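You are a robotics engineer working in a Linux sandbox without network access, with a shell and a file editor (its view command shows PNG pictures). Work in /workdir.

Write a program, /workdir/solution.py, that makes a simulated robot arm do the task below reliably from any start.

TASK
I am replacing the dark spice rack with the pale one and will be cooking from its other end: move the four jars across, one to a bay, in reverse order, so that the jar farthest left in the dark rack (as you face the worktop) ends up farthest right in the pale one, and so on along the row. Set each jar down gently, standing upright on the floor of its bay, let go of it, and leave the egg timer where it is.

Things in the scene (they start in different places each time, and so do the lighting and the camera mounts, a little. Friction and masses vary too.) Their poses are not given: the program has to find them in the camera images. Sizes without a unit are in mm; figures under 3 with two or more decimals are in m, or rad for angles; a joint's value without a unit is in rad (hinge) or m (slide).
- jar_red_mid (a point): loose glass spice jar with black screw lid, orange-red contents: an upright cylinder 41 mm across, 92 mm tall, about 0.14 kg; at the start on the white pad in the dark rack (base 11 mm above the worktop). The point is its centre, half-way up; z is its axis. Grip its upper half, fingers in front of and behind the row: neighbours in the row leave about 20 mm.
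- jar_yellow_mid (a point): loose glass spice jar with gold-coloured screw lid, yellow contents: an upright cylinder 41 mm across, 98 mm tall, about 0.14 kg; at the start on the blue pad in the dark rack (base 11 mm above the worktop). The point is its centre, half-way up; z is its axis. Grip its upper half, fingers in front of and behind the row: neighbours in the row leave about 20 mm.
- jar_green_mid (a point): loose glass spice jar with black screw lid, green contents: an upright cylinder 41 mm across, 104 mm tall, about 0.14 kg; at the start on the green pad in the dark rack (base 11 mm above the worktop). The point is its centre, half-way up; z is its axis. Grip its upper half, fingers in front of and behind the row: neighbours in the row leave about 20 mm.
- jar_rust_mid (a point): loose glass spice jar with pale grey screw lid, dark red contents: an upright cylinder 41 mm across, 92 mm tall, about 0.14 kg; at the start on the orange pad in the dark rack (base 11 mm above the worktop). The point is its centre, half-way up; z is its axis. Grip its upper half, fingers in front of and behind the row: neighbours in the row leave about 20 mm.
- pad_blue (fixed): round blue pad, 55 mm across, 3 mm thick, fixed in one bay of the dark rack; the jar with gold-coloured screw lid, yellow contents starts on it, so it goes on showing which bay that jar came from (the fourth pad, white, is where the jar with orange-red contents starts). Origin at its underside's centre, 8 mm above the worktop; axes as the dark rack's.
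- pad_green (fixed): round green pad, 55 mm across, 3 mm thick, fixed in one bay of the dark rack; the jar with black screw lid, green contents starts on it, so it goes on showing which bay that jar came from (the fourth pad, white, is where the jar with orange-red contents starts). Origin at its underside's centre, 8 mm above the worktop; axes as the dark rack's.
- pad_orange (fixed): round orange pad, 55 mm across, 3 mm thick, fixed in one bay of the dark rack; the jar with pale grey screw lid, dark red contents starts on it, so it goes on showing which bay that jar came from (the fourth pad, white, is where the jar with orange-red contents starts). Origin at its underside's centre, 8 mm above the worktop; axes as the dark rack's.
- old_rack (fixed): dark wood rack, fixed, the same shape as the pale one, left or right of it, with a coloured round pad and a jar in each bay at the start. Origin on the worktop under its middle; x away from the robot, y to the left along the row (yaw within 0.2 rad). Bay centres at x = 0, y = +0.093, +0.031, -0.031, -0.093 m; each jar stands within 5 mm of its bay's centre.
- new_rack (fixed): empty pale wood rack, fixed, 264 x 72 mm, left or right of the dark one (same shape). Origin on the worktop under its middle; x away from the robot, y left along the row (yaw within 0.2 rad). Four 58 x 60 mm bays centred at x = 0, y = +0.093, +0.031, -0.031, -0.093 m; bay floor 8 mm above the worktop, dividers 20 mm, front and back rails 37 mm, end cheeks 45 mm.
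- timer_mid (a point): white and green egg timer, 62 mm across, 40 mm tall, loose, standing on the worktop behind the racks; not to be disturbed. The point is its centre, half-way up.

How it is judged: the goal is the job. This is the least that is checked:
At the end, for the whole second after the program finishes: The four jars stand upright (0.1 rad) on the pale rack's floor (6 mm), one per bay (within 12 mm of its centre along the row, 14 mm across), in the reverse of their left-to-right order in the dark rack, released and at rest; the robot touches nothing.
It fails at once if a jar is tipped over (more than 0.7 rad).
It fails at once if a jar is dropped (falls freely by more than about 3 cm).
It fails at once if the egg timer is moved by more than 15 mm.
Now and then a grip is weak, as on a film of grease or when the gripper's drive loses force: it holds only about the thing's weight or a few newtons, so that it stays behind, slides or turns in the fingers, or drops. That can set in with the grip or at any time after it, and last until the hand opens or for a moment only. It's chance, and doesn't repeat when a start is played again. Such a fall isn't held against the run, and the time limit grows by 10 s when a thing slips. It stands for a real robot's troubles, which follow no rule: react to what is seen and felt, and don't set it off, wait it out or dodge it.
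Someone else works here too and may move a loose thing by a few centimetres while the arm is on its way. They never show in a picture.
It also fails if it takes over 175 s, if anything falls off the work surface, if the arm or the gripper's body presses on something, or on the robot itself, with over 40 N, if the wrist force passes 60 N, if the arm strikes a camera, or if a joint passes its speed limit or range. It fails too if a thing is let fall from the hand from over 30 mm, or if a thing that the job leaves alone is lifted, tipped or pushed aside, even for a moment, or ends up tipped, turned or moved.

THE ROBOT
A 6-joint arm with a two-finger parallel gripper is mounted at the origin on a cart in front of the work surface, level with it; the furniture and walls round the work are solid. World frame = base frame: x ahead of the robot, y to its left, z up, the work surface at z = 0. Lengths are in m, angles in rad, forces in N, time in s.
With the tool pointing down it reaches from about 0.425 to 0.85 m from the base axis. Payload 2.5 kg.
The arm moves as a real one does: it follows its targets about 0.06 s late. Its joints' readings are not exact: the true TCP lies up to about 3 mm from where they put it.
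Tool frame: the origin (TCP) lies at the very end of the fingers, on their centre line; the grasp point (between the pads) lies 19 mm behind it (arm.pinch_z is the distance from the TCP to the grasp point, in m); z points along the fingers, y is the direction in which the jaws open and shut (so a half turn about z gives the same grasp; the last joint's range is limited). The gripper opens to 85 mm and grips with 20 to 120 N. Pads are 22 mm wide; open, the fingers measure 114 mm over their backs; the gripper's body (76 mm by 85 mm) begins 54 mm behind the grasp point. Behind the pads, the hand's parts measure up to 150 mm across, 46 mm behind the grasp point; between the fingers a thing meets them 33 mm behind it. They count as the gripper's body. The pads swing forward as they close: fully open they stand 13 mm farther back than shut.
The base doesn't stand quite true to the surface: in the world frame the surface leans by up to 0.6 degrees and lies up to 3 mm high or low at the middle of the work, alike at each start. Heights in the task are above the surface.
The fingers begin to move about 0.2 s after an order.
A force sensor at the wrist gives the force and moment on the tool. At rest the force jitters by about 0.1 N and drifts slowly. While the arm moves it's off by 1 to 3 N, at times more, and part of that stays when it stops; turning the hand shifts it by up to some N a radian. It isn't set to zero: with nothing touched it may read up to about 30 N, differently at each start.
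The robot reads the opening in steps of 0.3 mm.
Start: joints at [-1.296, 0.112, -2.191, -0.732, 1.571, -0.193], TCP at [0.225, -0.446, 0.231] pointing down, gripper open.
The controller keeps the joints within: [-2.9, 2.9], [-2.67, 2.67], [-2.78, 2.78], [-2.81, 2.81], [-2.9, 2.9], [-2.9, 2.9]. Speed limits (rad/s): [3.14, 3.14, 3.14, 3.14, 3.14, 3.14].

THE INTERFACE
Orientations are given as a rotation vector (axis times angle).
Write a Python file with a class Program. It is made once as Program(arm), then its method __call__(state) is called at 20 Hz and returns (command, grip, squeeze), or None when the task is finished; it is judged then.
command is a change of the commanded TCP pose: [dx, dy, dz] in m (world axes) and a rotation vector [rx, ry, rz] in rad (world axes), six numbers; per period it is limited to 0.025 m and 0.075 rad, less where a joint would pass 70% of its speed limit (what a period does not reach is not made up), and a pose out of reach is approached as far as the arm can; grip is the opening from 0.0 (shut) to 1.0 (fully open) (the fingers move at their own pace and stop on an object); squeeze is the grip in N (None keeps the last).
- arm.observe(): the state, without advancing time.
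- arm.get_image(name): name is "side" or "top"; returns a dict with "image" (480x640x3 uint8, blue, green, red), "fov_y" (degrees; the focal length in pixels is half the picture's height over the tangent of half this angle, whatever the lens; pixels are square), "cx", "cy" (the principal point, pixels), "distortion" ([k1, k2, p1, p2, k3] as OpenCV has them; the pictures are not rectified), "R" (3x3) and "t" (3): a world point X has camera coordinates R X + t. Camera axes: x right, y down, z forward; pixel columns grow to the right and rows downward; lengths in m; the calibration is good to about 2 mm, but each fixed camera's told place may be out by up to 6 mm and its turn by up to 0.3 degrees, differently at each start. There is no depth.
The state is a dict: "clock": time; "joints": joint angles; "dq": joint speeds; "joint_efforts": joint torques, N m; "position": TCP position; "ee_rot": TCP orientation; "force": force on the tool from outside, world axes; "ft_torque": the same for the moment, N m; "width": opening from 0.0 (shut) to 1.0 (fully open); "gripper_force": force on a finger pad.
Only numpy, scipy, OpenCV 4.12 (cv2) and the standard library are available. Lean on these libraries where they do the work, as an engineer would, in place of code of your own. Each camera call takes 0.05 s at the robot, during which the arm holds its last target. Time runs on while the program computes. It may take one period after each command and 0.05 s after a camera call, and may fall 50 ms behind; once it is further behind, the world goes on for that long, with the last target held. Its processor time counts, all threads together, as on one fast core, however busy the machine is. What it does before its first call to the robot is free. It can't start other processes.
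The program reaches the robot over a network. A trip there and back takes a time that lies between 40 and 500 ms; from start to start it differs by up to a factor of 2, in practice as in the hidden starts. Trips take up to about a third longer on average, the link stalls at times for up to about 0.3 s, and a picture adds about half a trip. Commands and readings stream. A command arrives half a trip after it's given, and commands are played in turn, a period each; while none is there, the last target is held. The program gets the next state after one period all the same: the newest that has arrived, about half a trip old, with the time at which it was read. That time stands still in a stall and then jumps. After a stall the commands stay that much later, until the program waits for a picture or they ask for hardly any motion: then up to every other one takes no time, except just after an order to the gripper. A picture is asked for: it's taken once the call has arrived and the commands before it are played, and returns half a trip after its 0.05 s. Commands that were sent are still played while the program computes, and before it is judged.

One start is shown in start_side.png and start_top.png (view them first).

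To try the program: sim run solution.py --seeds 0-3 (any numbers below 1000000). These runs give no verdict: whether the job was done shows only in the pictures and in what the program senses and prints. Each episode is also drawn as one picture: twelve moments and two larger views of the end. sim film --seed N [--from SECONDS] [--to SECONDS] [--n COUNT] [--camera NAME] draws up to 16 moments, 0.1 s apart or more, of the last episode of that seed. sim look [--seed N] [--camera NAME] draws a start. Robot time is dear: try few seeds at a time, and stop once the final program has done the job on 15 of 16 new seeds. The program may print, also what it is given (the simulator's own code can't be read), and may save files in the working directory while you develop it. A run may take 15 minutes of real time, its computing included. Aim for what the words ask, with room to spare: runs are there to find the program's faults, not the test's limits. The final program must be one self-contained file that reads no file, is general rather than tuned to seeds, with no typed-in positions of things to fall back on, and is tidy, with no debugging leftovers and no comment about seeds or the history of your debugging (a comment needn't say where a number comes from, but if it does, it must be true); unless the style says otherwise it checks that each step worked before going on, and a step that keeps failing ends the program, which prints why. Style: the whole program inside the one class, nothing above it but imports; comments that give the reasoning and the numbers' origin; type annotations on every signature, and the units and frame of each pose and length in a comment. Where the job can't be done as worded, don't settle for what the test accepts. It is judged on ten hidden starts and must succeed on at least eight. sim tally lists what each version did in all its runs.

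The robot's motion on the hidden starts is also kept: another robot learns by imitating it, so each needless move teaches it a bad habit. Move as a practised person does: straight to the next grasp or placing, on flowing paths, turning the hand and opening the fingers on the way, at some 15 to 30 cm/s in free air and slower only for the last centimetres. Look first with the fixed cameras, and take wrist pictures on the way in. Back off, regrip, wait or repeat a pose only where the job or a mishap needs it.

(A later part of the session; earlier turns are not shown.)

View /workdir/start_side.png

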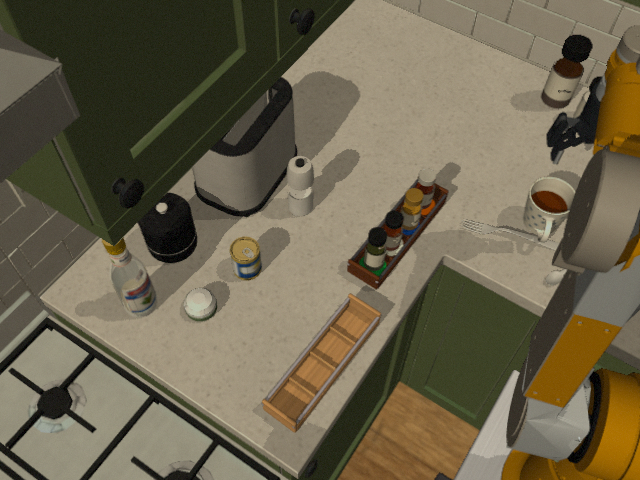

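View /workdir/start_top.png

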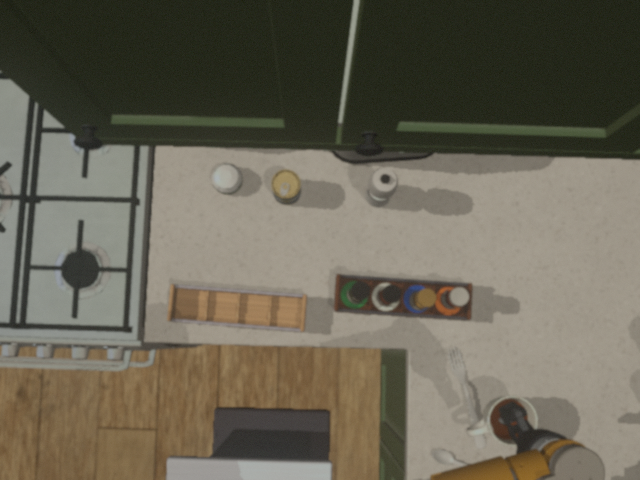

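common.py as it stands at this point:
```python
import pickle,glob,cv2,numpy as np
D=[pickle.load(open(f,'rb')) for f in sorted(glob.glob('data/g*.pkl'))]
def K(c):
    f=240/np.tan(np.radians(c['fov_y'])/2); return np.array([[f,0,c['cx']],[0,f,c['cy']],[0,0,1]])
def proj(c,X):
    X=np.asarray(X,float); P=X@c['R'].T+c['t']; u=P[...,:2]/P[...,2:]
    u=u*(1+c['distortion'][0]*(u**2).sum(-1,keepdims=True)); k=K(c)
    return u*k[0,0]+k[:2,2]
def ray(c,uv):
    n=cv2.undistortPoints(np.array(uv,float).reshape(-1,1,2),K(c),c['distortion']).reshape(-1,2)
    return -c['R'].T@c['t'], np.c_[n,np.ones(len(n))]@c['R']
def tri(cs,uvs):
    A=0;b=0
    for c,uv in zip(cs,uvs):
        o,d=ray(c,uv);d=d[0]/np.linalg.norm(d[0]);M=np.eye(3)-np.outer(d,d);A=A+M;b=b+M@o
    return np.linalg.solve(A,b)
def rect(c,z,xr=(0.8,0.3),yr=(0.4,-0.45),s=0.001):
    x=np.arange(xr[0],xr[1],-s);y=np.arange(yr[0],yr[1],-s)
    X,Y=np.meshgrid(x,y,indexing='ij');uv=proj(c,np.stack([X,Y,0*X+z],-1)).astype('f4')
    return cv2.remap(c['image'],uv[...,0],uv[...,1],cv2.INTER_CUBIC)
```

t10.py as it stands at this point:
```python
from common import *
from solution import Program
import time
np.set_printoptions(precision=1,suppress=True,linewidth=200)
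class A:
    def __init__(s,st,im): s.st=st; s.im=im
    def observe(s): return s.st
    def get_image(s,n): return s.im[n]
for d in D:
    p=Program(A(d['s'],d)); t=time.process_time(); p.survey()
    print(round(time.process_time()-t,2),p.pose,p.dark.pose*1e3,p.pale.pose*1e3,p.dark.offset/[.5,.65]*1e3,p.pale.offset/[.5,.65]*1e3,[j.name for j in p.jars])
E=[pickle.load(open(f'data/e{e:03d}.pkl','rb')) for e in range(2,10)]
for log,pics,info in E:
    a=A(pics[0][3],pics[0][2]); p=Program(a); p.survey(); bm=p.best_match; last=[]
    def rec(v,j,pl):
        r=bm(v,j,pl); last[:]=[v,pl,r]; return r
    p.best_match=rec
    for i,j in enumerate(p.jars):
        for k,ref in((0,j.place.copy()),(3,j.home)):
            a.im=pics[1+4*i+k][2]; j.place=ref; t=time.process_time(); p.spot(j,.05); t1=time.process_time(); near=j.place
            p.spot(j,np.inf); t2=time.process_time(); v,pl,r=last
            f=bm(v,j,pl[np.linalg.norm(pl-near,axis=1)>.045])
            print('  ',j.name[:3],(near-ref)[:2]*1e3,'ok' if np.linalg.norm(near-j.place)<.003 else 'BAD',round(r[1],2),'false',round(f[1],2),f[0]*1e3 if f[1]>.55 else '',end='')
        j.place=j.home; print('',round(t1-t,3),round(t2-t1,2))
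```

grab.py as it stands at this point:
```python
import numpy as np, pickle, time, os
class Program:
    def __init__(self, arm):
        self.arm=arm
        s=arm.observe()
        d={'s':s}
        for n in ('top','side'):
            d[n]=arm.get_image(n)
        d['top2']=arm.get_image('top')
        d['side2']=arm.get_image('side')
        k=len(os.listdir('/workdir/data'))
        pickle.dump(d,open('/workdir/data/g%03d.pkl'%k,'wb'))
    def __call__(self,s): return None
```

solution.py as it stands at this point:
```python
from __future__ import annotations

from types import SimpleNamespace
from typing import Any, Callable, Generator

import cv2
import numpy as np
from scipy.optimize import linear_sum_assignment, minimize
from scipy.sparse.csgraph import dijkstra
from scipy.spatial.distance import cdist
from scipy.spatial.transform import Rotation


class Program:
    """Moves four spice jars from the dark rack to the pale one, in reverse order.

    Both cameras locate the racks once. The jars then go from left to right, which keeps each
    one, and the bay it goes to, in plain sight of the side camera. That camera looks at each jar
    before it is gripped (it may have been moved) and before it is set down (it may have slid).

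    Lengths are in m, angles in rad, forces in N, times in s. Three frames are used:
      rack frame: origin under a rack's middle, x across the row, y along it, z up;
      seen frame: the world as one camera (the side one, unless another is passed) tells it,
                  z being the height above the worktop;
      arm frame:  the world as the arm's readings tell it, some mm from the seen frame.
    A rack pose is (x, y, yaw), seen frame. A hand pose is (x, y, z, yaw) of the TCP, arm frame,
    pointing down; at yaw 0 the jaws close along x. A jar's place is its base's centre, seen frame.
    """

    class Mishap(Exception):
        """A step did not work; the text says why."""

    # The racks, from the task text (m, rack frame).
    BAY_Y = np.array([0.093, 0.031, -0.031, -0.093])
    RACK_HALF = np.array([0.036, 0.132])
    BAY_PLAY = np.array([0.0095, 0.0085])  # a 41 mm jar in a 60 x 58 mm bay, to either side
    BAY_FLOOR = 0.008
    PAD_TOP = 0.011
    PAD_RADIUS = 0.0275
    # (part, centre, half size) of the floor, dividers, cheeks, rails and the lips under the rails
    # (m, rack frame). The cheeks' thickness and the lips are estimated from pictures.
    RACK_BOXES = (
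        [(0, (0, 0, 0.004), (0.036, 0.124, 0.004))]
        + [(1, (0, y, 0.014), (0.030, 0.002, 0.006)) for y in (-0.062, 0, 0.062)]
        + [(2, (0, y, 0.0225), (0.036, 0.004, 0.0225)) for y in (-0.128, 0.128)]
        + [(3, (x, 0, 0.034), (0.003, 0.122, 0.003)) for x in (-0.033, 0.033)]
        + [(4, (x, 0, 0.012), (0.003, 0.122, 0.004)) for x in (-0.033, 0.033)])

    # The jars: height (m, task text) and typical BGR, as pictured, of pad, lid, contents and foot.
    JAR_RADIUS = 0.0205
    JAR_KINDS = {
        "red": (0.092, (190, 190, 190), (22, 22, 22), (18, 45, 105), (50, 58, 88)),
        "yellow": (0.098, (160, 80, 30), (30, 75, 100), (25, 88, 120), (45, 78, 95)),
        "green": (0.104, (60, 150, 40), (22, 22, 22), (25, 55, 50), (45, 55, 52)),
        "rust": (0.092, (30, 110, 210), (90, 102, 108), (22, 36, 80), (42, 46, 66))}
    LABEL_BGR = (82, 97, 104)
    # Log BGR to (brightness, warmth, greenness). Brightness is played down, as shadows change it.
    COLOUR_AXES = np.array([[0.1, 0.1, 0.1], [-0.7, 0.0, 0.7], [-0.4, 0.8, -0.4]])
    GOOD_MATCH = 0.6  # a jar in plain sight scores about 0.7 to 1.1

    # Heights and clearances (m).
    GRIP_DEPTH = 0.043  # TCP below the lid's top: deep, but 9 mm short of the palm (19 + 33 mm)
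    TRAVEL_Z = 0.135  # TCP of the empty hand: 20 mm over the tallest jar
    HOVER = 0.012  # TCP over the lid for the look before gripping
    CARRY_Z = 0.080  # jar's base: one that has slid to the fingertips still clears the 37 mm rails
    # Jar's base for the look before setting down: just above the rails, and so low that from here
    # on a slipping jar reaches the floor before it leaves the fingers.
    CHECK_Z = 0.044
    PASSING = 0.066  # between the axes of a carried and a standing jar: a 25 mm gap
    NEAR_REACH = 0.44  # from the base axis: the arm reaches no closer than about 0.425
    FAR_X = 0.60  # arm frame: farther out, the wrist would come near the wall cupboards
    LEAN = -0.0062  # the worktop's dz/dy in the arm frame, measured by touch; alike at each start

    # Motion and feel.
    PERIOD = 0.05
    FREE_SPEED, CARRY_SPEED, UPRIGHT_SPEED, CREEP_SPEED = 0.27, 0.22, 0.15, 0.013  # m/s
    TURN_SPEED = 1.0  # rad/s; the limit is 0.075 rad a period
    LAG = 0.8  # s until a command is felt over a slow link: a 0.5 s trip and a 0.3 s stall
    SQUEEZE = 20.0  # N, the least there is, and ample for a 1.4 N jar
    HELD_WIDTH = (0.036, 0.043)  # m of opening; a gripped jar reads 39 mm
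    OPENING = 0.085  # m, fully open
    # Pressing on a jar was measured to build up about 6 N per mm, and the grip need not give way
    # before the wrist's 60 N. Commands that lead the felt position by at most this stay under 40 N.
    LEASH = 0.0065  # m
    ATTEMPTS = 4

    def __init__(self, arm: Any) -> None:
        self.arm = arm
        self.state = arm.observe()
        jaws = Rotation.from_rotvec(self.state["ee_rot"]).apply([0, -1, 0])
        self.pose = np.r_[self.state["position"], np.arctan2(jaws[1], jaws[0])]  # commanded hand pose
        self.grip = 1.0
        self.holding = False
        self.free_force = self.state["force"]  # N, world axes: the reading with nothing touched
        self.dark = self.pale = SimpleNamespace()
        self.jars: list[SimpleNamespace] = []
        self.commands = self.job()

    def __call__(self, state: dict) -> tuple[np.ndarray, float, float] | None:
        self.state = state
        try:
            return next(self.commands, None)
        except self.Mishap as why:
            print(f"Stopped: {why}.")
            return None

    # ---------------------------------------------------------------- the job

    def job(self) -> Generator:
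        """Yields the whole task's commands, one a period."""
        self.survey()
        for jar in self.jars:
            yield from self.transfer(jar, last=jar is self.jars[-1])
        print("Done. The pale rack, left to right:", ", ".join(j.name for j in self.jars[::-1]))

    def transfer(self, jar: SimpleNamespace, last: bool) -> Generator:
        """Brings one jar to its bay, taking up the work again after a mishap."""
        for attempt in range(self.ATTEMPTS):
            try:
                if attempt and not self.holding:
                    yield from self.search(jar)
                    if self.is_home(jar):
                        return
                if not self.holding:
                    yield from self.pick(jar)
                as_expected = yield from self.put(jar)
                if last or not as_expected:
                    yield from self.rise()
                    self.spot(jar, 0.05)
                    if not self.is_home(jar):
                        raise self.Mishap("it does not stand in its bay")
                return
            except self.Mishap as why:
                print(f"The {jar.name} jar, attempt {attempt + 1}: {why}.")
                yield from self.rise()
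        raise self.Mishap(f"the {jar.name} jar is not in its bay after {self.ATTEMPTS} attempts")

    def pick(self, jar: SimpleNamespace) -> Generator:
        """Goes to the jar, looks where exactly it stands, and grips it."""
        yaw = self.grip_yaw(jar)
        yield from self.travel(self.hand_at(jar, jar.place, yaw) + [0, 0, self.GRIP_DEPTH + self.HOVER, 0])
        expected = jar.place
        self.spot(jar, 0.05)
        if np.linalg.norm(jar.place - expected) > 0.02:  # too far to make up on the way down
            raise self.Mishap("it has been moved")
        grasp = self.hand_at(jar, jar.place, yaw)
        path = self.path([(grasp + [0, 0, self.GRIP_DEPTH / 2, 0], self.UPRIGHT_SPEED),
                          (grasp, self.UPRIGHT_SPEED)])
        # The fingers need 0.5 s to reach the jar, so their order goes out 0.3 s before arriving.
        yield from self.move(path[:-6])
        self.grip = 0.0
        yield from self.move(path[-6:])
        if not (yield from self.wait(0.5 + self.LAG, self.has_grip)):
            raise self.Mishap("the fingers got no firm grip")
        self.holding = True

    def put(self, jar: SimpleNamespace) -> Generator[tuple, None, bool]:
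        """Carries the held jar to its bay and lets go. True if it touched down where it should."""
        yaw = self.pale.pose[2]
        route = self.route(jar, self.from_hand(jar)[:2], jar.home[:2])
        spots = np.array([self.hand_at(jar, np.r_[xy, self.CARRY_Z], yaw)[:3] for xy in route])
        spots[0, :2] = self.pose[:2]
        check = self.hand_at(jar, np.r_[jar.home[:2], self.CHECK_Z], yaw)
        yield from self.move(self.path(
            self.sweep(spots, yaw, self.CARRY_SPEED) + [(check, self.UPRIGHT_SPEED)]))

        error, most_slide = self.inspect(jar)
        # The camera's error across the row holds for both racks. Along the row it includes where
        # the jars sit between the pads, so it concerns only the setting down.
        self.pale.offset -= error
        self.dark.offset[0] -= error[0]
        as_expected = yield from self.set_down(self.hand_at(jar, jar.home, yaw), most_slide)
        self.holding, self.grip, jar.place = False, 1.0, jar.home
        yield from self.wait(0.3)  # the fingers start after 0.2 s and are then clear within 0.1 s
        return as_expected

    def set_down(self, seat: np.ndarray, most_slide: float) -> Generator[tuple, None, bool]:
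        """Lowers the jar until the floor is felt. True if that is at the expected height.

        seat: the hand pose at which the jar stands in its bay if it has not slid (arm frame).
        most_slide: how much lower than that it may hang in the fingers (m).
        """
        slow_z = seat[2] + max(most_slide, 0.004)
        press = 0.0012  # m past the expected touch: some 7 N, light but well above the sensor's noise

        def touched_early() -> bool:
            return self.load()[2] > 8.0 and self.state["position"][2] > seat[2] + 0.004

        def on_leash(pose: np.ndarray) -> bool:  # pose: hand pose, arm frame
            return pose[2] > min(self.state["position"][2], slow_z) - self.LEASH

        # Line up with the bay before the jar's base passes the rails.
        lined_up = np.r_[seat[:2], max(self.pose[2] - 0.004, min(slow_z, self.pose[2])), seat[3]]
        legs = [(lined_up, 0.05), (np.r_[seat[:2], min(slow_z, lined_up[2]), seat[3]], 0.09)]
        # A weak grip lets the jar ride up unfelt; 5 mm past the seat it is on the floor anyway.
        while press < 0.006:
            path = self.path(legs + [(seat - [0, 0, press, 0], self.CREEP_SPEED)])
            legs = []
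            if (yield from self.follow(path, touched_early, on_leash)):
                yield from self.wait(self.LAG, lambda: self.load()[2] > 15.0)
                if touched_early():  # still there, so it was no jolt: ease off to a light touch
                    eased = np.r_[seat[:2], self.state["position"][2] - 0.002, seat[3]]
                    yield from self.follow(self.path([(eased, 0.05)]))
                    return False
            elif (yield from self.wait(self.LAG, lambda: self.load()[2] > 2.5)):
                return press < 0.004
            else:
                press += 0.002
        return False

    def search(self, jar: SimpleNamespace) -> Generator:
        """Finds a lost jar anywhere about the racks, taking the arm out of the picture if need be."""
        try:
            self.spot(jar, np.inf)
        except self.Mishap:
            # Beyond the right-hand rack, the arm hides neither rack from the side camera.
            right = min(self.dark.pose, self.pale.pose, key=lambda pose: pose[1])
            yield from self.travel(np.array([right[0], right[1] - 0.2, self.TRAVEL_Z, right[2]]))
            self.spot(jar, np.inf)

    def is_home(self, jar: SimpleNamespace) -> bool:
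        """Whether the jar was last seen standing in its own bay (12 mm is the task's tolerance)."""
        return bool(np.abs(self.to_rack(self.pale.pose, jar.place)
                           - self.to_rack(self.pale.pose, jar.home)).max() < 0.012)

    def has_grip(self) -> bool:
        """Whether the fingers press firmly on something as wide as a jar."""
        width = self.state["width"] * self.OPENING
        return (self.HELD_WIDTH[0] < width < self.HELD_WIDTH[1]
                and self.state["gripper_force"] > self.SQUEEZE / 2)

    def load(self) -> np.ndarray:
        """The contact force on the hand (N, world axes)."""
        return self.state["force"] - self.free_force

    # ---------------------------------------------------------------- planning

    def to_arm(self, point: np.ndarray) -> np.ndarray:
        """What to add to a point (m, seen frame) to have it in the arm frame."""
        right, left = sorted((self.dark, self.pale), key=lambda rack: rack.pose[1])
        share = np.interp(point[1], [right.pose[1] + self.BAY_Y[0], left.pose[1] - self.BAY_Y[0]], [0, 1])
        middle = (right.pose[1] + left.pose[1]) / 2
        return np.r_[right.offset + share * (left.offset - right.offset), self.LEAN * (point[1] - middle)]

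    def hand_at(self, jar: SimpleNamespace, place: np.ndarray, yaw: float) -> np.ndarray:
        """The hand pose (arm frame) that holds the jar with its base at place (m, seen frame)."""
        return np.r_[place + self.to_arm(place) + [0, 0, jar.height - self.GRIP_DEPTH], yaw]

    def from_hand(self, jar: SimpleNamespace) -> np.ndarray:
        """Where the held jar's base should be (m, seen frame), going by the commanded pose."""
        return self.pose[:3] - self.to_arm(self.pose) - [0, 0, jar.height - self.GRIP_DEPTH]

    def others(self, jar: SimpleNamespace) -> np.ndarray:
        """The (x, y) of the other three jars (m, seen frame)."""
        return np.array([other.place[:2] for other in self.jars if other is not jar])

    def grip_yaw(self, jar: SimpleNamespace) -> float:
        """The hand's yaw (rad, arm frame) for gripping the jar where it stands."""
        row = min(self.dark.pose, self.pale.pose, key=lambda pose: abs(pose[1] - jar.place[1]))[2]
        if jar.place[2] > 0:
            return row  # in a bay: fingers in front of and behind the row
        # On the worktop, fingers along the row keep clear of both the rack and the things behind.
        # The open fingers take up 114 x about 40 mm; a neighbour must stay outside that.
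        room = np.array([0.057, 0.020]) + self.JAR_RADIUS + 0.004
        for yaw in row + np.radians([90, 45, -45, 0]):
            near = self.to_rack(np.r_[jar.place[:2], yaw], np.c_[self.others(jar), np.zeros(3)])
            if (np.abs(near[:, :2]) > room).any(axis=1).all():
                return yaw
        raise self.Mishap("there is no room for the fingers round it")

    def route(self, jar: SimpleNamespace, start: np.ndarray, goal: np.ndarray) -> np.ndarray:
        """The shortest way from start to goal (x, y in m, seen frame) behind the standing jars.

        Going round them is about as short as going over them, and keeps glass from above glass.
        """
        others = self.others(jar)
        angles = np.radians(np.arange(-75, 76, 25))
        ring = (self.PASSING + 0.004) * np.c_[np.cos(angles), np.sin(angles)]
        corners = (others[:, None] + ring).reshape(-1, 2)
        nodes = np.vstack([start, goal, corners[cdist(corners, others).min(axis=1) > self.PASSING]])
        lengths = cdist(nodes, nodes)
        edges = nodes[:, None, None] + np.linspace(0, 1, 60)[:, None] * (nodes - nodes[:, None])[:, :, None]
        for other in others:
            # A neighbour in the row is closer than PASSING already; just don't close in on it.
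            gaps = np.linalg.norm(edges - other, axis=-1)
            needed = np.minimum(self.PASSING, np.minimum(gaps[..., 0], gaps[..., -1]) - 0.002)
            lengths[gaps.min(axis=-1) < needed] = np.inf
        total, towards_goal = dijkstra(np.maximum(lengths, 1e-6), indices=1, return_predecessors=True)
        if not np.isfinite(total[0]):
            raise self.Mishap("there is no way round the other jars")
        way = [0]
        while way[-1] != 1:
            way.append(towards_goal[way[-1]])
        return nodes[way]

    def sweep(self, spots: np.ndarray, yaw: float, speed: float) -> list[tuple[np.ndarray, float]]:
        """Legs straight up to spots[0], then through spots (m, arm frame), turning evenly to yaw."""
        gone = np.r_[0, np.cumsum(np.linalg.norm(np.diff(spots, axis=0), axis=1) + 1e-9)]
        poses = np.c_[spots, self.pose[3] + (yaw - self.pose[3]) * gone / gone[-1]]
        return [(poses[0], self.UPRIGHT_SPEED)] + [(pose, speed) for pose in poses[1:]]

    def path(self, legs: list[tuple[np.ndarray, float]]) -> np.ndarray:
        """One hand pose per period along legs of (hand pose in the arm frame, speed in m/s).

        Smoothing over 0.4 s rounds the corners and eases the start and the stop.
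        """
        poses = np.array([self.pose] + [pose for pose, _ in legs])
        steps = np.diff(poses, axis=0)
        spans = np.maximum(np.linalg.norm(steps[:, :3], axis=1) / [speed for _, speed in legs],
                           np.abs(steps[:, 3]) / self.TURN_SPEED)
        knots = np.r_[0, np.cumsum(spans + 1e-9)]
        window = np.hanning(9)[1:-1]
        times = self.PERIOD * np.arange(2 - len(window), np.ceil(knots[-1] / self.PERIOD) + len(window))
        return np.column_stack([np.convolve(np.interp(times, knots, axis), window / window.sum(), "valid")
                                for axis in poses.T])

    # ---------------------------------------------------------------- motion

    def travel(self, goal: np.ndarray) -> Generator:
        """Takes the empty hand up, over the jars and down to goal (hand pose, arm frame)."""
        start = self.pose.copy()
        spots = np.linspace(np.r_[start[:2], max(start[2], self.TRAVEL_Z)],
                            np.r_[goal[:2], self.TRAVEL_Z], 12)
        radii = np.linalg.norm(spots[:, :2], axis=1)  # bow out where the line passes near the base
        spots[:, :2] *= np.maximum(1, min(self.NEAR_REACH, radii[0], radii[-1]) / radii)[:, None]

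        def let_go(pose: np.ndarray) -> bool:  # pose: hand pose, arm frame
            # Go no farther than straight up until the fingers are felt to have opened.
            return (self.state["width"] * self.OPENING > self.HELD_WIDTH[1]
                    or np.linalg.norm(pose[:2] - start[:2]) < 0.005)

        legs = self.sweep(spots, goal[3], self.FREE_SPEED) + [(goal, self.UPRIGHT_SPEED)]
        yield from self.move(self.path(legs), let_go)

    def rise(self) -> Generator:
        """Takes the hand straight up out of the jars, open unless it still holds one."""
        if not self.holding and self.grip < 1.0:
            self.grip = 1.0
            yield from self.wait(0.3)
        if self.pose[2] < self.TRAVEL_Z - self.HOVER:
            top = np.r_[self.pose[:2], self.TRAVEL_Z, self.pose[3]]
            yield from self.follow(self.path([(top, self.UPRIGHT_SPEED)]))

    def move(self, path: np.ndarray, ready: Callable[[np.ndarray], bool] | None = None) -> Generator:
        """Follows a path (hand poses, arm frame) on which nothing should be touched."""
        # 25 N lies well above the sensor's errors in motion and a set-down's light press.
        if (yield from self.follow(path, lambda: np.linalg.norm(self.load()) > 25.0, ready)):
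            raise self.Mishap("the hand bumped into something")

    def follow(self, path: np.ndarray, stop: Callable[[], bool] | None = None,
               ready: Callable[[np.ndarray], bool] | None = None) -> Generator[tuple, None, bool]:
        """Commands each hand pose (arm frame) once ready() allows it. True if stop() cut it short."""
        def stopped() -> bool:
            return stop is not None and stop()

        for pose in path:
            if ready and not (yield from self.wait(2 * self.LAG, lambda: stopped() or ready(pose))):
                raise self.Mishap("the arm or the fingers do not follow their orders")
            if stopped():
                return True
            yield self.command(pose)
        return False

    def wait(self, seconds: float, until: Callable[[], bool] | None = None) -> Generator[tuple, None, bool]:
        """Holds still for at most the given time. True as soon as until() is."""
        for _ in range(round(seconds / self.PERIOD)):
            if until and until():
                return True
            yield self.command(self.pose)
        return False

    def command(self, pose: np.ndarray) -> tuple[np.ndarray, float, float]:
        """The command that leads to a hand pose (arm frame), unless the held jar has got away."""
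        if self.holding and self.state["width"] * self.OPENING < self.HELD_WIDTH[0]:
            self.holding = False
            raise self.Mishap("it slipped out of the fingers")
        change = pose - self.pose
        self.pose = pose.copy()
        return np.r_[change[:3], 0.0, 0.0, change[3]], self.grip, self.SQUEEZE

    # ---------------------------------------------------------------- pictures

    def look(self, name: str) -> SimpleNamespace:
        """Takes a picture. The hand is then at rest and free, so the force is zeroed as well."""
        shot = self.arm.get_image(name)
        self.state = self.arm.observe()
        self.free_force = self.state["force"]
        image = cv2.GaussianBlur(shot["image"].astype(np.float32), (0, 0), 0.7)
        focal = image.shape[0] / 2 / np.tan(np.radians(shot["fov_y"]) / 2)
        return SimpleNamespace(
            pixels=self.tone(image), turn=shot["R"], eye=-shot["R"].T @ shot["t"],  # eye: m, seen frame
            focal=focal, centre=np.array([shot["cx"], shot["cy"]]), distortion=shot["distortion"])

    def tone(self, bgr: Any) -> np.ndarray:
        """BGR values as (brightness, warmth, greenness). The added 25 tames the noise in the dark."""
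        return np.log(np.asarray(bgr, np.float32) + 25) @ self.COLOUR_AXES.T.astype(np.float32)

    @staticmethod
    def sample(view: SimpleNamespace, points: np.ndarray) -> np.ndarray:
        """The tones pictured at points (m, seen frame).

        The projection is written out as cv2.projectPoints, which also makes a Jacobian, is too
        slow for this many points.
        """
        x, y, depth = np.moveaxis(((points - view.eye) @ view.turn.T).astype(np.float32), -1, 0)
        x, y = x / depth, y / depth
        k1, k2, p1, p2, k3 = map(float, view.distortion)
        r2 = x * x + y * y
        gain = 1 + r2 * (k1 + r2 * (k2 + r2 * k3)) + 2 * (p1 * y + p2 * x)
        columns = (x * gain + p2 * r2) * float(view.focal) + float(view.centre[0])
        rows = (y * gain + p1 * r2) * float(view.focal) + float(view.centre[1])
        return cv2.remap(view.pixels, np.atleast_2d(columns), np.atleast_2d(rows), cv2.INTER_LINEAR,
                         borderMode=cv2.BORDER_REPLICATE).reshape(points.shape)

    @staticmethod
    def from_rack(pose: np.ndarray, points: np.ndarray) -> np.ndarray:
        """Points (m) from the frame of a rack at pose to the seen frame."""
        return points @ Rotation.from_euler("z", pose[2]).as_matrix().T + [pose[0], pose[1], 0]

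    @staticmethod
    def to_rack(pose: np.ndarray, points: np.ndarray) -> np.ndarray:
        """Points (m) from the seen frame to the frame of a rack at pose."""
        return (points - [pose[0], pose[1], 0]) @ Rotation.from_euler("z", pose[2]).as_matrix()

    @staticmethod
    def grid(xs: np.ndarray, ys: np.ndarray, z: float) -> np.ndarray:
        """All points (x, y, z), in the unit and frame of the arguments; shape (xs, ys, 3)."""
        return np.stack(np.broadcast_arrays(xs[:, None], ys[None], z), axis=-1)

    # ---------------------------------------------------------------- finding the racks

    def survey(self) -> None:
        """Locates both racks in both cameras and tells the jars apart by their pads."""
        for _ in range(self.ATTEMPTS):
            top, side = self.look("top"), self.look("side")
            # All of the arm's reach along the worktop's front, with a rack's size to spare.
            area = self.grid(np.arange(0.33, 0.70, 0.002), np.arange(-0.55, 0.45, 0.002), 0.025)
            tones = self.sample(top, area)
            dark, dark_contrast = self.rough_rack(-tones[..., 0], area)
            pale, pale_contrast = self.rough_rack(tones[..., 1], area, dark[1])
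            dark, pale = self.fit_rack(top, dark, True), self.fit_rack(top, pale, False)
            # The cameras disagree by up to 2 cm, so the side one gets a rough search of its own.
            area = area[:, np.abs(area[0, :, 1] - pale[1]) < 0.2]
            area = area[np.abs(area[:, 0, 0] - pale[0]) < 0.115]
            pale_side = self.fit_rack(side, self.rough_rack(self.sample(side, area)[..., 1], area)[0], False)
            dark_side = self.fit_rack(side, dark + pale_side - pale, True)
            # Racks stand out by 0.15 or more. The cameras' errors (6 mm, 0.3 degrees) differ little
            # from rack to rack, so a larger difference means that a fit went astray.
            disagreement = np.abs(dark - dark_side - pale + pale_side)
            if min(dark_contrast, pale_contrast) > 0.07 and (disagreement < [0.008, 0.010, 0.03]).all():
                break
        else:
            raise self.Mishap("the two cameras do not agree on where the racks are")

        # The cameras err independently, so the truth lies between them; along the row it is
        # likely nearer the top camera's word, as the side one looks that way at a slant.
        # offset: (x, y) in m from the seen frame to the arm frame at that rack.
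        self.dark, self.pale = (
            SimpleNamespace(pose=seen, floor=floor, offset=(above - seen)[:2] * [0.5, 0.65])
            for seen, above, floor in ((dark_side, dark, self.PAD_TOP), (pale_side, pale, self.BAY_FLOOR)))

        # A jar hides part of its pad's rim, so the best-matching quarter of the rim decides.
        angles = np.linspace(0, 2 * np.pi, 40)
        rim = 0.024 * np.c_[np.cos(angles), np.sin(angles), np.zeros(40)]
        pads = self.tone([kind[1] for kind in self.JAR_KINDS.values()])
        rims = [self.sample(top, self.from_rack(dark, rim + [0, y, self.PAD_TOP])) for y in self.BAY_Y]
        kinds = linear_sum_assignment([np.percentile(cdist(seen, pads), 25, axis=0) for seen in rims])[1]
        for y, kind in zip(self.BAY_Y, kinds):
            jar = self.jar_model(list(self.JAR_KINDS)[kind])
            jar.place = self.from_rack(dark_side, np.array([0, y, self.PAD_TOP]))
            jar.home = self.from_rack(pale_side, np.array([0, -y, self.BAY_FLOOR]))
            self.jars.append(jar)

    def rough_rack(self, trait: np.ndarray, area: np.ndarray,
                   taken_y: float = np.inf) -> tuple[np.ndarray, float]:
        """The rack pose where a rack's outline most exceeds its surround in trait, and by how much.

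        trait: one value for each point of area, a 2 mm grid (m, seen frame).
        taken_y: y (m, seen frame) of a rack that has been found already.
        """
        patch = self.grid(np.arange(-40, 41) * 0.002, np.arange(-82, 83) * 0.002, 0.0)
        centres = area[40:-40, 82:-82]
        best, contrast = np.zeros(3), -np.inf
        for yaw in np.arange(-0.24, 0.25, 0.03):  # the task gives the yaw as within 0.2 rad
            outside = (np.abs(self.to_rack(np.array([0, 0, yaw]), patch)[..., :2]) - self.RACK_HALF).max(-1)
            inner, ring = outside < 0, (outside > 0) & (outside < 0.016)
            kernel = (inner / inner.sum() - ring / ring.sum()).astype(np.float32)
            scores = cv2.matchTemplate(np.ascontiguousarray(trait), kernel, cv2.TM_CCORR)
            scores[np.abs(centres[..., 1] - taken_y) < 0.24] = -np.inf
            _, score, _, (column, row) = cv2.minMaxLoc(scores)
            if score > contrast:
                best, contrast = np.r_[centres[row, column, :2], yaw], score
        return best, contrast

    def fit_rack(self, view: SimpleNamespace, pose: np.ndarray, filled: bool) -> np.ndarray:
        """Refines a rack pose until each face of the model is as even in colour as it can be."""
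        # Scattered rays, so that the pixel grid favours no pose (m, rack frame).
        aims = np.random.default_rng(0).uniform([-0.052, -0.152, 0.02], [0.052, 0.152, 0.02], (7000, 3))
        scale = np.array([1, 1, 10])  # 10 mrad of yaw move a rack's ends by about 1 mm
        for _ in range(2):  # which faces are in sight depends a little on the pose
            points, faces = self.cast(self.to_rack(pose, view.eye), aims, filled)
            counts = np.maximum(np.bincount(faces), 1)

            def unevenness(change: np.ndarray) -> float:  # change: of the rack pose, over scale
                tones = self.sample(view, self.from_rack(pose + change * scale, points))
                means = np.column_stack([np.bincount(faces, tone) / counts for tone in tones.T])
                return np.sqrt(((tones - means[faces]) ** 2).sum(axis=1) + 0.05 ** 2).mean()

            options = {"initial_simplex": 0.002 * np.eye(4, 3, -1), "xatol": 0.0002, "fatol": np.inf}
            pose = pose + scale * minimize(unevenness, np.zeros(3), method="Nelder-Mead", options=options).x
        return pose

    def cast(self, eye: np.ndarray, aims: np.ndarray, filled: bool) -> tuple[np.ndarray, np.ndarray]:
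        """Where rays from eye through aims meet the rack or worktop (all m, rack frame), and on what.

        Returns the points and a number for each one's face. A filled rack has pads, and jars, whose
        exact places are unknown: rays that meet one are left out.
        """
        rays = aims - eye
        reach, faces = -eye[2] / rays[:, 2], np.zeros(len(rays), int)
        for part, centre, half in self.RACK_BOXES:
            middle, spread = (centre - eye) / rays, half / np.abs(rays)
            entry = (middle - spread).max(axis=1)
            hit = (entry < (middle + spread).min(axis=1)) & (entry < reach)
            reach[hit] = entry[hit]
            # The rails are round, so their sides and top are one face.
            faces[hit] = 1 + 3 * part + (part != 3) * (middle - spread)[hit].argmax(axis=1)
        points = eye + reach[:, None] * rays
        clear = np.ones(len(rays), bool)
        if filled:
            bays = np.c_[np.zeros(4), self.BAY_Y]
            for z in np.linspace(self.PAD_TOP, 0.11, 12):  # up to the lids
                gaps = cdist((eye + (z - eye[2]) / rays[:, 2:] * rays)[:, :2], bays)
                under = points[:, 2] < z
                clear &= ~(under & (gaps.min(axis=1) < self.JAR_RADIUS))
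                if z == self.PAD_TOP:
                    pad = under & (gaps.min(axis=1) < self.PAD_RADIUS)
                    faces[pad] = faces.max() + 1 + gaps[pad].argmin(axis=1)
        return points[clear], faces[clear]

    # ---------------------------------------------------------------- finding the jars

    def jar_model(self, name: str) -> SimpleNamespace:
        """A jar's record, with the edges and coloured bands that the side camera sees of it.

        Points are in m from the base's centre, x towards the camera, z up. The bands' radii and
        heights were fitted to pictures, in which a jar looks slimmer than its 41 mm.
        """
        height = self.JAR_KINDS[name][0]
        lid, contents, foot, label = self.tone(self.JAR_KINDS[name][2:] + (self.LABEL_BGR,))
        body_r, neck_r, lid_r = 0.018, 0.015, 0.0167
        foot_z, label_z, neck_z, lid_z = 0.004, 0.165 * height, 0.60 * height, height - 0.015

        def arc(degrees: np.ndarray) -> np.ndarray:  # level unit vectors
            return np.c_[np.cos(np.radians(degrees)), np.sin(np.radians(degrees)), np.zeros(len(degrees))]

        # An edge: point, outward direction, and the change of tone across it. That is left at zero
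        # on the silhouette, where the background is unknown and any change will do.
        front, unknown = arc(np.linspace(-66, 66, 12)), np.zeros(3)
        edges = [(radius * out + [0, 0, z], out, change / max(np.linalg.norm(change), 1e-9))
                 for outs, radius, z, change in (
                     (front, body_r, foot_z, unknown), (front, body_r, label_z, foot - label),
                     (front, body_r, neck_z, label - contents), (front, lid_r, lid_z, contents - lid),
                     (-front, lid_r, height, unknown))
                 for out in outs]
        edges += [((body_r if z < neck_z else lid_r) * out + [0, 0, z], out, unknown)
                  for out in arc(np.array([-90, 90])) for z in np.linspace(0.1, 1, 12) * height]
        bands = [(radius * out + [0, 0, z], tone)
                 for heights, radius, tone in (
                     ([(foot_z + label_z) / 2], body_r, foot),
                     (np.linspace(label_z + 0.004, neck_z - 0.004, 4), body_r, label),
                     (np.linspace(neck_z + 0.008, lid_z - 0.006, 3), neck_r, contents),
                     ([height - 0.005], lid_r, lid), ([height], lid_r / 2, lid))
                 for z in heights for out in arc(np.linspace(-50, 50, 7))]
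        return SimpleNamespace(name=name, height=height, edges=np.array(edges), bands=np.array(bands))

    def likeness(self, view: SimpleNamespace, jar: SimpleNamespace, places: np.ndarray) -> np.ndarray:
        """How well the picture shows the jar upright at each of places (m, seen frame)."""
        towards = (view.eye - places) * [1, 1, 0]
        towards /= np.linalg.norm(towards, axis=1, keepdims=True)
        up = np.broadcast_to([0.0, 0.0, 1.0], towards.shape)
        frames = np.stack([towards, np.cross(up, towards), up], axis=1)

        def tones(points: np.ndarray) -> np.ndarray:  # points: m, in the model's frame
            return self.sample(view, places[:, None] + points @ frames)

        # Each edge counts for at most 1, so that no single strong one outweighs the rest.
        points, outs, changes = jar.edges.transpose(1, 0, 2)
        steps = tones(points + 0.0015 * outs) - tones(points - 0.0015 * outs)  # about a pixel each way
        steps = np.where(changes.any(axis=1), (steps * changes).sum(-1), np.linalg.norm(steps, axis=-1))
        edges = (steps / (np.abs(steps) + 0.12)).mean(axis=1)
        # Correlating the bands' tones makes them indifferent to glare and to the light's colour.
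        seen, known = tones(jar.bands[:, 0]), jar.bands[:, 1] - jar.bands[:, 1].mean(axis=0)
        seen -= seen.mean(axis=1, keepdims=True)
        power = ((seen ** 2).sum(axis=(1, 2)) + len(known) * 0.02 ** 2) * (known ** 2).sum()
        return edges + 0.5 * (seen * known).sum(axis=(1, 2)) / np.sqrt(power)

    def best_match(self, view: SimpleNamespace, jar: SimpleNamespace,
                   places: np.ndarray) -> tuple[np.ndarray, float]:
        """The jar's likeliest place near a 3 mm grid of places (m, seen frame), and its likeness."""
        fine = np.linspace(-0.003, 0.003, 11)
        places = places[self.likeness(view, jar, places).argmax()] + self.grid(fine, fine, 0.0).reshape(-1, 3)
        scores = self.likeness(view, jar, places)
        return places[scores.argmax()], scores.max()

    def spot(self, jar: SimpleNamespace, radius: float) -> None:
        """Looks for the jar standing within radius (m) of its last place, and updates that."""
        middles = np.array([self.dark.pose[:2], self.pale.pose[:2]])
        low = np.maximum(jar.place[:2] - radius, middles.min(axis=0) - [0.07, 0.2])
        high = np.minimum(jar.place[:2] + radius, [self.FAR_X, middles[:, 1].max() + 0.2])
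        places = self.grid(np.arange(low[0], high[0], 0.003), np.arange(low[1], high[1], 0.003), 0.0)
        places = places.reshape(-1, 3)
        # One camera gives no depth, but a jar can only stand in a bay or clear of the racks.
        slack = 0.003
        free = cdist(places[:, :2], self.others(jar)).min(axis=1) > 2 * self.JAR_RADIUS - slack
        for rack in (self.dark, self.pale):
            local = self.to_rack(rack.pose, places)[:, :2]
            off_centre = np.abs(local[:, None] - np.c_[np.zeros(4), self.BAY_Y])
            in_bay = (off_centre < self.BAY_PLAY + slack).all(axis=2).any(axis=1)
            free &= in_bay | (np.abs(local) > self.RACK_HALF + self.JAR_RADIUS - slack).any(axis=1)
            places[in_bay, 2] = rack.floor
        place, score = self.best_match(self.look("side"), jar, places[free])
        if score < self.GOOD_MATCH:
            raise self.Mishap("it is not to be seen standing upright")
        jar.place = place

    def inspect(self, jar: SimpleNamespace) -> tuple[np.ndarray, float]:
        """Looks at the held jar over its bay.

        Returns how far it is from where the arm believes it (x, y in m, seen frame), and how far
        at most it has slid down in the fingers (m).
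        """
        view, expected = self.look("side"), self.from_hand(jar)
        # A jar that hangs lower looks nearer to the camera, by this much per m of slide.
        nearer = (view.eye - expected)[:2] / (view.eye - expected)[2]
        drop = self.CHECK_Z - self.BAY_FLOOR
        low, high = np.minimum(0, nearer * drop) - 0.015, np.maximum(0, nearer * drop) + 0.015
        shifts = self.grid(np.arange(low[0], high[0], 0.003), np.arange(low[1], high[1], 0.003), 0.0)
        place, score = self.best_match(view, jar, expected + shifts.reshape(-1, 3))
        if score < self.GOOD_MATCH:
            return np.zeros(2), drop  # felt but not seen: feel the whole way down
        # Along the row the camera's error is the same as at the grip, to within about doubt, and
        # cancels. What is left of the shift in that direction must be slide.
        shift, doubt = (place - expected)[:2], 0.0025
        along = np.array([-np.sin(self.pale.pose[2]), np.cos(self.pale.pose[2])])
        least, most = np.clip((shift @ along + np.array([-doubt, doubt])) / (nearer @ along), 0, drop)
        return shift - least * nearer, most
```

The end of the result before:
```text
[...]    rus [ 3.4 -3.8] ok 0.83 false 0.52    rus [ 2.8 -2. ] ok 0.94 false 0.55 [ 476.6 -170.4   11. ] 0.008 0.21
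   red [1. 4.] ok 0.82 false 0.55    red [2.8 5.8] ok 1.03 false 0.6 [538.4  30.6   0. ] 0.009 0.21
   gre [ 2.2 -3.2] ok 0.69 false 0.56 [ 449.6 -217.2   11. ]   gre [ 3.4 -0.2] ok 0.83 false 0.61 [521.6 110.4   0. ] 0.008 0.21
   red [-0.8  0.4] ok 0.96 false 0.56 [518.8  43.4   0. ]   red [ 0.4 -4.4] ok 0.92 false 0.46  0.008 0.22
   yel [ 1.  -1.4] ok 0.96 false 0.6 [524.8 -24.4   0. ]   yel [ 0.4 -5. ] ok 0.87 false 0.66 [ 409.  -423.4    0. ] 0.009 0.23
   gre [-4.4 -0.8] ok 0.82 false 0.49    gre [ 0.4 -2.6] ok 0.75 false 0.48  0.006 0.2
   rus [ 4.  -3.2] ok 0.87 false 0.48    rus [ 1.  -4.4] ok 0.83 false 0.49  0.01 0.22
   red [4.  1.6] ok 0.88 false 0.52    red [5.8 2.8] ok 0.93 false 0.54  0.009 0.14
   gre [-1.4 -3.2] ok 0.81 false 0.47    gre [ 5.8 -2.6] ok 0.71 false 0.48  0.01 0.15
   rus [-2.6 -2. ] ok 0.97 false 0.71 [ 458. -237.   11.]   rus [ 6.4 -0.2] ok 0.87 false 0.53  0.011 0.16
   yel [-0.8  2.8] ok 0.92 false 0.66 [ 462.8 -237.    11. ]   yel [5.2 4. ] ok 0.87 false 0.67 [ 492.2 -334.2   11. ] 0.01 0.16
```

```bash
cd /workdir; cat > t11.py <<'E'
from common import *
import types
s=open('solution.py').read().replace("        return edges + 0.5 * (seen * known).sum(axis=(1, 2)) / np.sqrt(power)","""        self.parts=np.c_[edges,(seen * known).sum(axis=(1, 2)) / np.sqrt(power),(steps / (np.abs(steps) + 0.12))[:,changes.any(axis=1)].mean(axis=1)]
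        return self.F(*self.parts.T)""")
exec(s)
np.set_printoptions(precision=2,suppress=True,linewidth=200)
src=open('t10.py').read(); exec(src[src.index('class A'):src.index('for d in D')])
E=[pickle.load(open(f'data/e{e:03d}.pkl','rb')) for e in range(2,10)]
PS=[]
for log,pics,info in E:
    a=A(pics[0][3],pics[0][2]); p=Program(a); p.survey(); PS.append((p,a,pics,[j.place.copy() for j in p.jars]))
for nm,F in (('e+.5n',lambda e,n,s:e+.5*n),('.5e+n',lambda e,n,s:.5*e+n),('n',lambda e,n,s:n),('.5e+.5s+n',lambda e,n,s:.5*e+.5*s+n)):
  T=[];Fa=[];sh=[]
  for p,a,pics,pl0 in PS:
    p.F=F; p.GOOD_MATCH=-9; last=[]; bm=types.MethodType(Program.best_match,p)
    def rec(v,j,pl):
        r=bm(v,j,pl); last[:]=[v,pl,r]; return r
    p.best_match=rec
    for j,q in zip(p.jars,pl0): j.place=q
    for i,j in enumerate(p.jars):
        for k,ref in((0,j.place.copy()),(3,j.home)):
            a.im=pics[1+4*i+k][2]; j.place=ref; p.spot(j,np.inf); v,pl,r=last; p.likeness(v,j,r[0][None]); T.append([r[1],*p.parts[0]]); sh.append((r[0]-ref)[:2]*1e3)
            f=bm(v,j,pl[np.linalg.norm(pl-r[0],axis=1)>.045]); p.likeness(v,j,f[0][None]); Fa.append([f[1],*p.parts[0]])
        j.place=j.home
  T=np.array(T);Fa=np.array(Fa); print(nm,'true',np.sort(T[:,0])[[0,1,2,5,32]],'false',np.sort(Fa[:,0])[[-1,-2,-3,-6,32]],np.abs(sh).max(0))
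  if nm=='e+.5n': print(np.sort(T,0)[[0,1,2,5,32]],'\n',Fa[np.argsort(-Fa[:,0])[:12]])
E
python3 t11.py
```

```text
e+.5n true [0.69 0.71 0.75 0.8  0.94] false [0.78 0.77 0.75 0.7  0.56] [7.74 6.65]
[[0.69 0.32 0.68 0.21]
 [0.71 0.35 0.71 0.23]
 [0.75 0.35 0.73 0.24]
 [0.8  0.37 0.79 0.28]
 [0.94 0.48 0.93 0.47]] 
 [[0.78 0.39 0.77 0.3 ]
 [0.77 0.38 0.78 0.37]
 [0.75 0.36 0.8  0.22]
 [0.71 0.37 0.69 0.42]
 [0.7  0.28 0.86 0.12]
 [0.7  0.29 0.81 0.24]
 [0.69 0.25 0.88 0.12]
 [0.67 0.3  0.75 0.23]
 [0.67 0.24 0.86 0.16]
 [0.66 0.35 0.63 0.36]
 [0.66 0.28 0.76 0.18]
 [0.65 0.28 0.75 0.22]]
.5e+n true [0.86 0.94 0.94 0.99 1.18] false [1.02 1.01 1.   0.97 0.69] [ 53.66 412.25]
n true [0.69 0.71 0.77 0.8  0.94] false [0.88 0.88 0.88 0.85 0.57] [ 71.6  115.04]
.5e+.5s+n true [0.97 1.06 1.09 1.15 1.4 ] false [1.15 1.12 1.11 1.08 0.81] [7.74 6.65]
```

```bash
cd /workdir; python3 - <<'E'
s=open('solution.py').read()
def rep(a,b):
    global s
    assert s.count(a)==1,a
    s=s.replace(a,b)
rep("""    GOOD_MATCH = 0.6  # a jar in plain sight scores about 0.7 to 1.1
""","""    # In pictures a jar in plain sight scored 0.7 to 1.1, and the best look-alike elsewhere mostly
    # under 0.6, at most 0.78.
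    GOOD_MATCH, SURE_MATCH = 0.6, 0.8
""")
rep("""                if attempt and not self.holding:
                    yield from self.search(jar)
                    if self.is_home(jar):
                        return
                if not self.holding:
""","""                if attempt:
                    yield from self.rise()
                if attempt and not self.holding:
                    yield from self.search(jar)
                    if self.is_home(jar):
                        return
                if not self.holding:
""")
rep("""{why}.")
                yield from self.rise()
""","""{why}.")
        yield from self.rise()
""")
rep("""        try:
            self.spot(jar, np.inf)""","""        try:
            self.spot(jar, np.inf, self.SURE_MATCH)  # the arm may hide it: trust no look-alike""")
rep("radius: float) -> None:","radius: float, least_score: float = GOOD_MATCH) -> None:")
rep("""        if score < self.GOOD_MATCH:
            raise""","""        if score < least_score:
            raise""")
open('solution.py','w').write(s)
E
cat > wrap.py <<'E'

import pickle,os
Base=Program
class Program(Base):
    def __init__(s,arm):
        s.log=[]; s.shots=[]; super().__init__(arm)
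    def say(s,*a): print('%.1f'%s.state['clock'],*a)
    def look(s,n):
        v=super().look(n); s.shots.append((n,s.pose.copy(),v)); return v
    def best_match(s,v,j,pl):
        r=super().best_match(v,j,pl); s.sc=round(float(r[1]),2); return r
    def spot(s,j,*a):
        b=j.place; 
        try: super().spot(j,*a)
        finally: s.say(j.name,'spot',np.round((j.place-b)*1e3,1),s.sc)
    def inspect(s,j):
        r=super().inspect(j); s.say('   inspect',np.round(r[0]*1e3,1),'slide<=',round(r[1]*1e3,1),s.sc,'w',round(s.state['width']*85,1)); return r
    def set_down(s,*a):
        r=yield from super().set_down(*a); s.say('   down',r,'press',round((a[0][2]-s.pose[2])*1e3,1),np.round(s.load(),1)); return r
    def __call__(s,st):
        c=super().__call__(st); s.log.append((dict(st),s.pose.copy(),s.grip,s.holding))
        if c is None:
            j=s.jars[-1]; s.say('end offset',np.round((s.to_rack(s.pale.pose,j.place)-s.to_rack(s.pale.pose,j.home))*1e3,1))
            pickle.dump(s.log,open('/workdir/data/w%03d.pkl'%len([f for f in os.listdir('/workdir/data') if f[0]=='w']),'wb'))
        return c
E
cat solution.py wrap.py > dev.py; sim run dev.py --seeds 10-13
```

```text
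seed 10: ran (37.81 s, 0.29 s of it while the program computed)
  peaks (forces smoothed over 0.04 s; joint_speed as a share of its limit): {'wrist_N': 5.9, 'joint_speed': 0.28}
  printed:
    4.2 rust spot [-0.2  2.8  0. ] 0.89
    9.3    inspect [-0.2  0.6] slide<= 3.8 0.82 w 39.3
    10.6    down True press 1.2 [-0.6  0.8  3.4]
    14.0 yellow spot [-2.6 -0.8  0. ] 0.84
    18.6    inspect [ 0.7 -0.6] slide<= 2.4 0.86 w 39.3
    19.8    down True press 1.2 [-0.6  0.5  6.1]
    22.7 red spot [-0.8  2.8  0. ] 0.79
    26.9    inspect [0.4 0. ] slide<= 3.5 0.85 w 39.3
    28.0    down True press 1.2 [-0.4 -0.5  3.6]
    30.4 green spot [-2.6 -2.   0. ] 0.76
    33.8    inspect [-0.6  0. ] slide<= 4.0 0.72 w 39.3
    35.0    down True press 1.2 [-1.   0.4  5.5]
    36.4 green spot [ 1.6 -2.   0. ] 0.72
    Done. The pale rack, left to right: green, red, yellow, rust
    36.4 end offset [ 1.3 -2.2  0. ]
seed 11: ran (40.99 s, 0.31 s of it while the program computed)
  peaks (forces smoothed over 0.04 s; joint_speed as a share of its limit): {'wrist_N': 6.99, 'joint_speed': 0.28}
  printed:
    4.8 rust spot [ 3.4 -2.   0. ] 0.94
    10.2    inspect [ 2.4 -1.2] slide<= 2.4 0.95 w 39.3
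    11.5    down True press 1.2 [-1.1  1.1  3.6]
    15.0 red spot [-2.  4.  0.] 0.96
    19.9    inspect [0.4 1.2] slide<= 5.8 0.91 w 39.3
    21.4    down True press 1.2 [-0.6  0.5  4. ]
    24.3 green spot [-0.8 -2.6  0. ] 0.87
    28.5    inspect [-1.7  1.8] slide<= 6.9 0.77 w 39.3
    30.1    down True press 1.2 [-0.3 -0.6  3.8]
    32.7 yellow spot [-0.2 -2.   0. ] 1.02
    36.3    inspect [1.  0.6] slide<= 6.1 0.85 w 39.3
    37.8    down True press 1.2 [-0.6  0.3  3.9]
    39.4 yellow spot [-0.2 -1.4  0. ] 0.9
    Done. The pale rack, left to right: yellow, green, red, rust
    39.4 end offset [-0.  -1.4  0. ]
seed 12: ran (39.55 s, 0.32 s of it while the program computed)
  peaks (forces smoothed over 0.04 s; joint_speed as a share of its limit): {'wrist_N': 10.94, 'joint_speed': 0.32}
  printed:
    3.3 red spot [ 4.  -0.2  0. ] 1.05
    6.7    inspect [2.7 0.6] slide<= 8.9 0.88 w 39.3
    8.2    down True press 1.2 [-0.9  1.   4.1]
    10.8 yellow spot [2.8 3.4 0. ] 1.06
    15.0    inspect [-0.   2.4] slide<= 14.5 0.78 w 39.3
    16.8    down True press 1.2 [-0.8  0.6  5.4]
    19.7 green spot [ 2.2 -4.4  0. ] 1.04
    24.5    inspect [-0.3 -0.6] slide<= 6.6 0.69 w 39.3
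    25.9    down True press 1.2 [-0.8  0.9  4.4]
    29.3 rust spot [ 1.6 -0.8  0. ] 1.07
    34.7    inspect [0.6 0.6] slide<= 13.9 0.75 w 39.3
    36.6    down True press 1.2 [-0.2  0.1  3.1]
    38.1 rust spot [-0.2  1.   0. ] 1.03
    Done. The pale rack, left to right: rust, green, yellow, red
    38.1 end offset [-0.3  1.   0. ]
seed 13: ran (41.03 s, 0.34 s of it while the program computed)
  peaks (forces smoothed over 0.04 s; joint_speed as a share of its limit): {'wrist_N': 27.11, 'joint_speed': 0.31}
  printed:
    3.2 red spot [-4.4  2.8  0. ] 1.03
    6.3    inspect [ 2.6 -0.6] slide<= 6.4 0.87 w 39.3
    7.8    down True press 1.2 [-0.  -0.1  5.1]
    10.1 yellow spot [-2.   2.8  0. ] 1.05
    14.3    inspect [1.4 2.3] slide<= 22.1 0.75 w 39.3
    16.9    down False press -3.8 [ 1.2  0.5 19.1]
    18.4 yellow spot [-0.2 -0.8  0. ] 1.0
    20.4 green spot [ 0.4 -3.2  0. ] 1.0
    25.3    inspect [-1.2  0. ] slide<= 8.4 0.73 w 39.3
    26.8    down True press 1.2 [-1.  -0.5  3.1]
    30.1 rust spot [-3.2  5.2  0. ] 1.08
    35.1    inspect [1.5 2.2] slide<= 30.3 0.73 w 39.3
    38.1    down True press 1.2 [-0.7 -0.4  3. ]
    39.6 rust spot [-0.2  0.4  0. ] 1.04
    Done. The pale rack, left to right: rust, green, yellow, red
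    39.6 end offset [-0.3  0.4  0. ]
seed 10 drawn, picture: /workdir/pics/film_29_10.png
seed 11 drawn, picture: /workdir/pics/film_29_11.png
seed 12 drawn, picture: /workdir/pics/film_29_12.png
seed 13 drawn, picture: /workdir/pics/film_29_13.png
4 run
```

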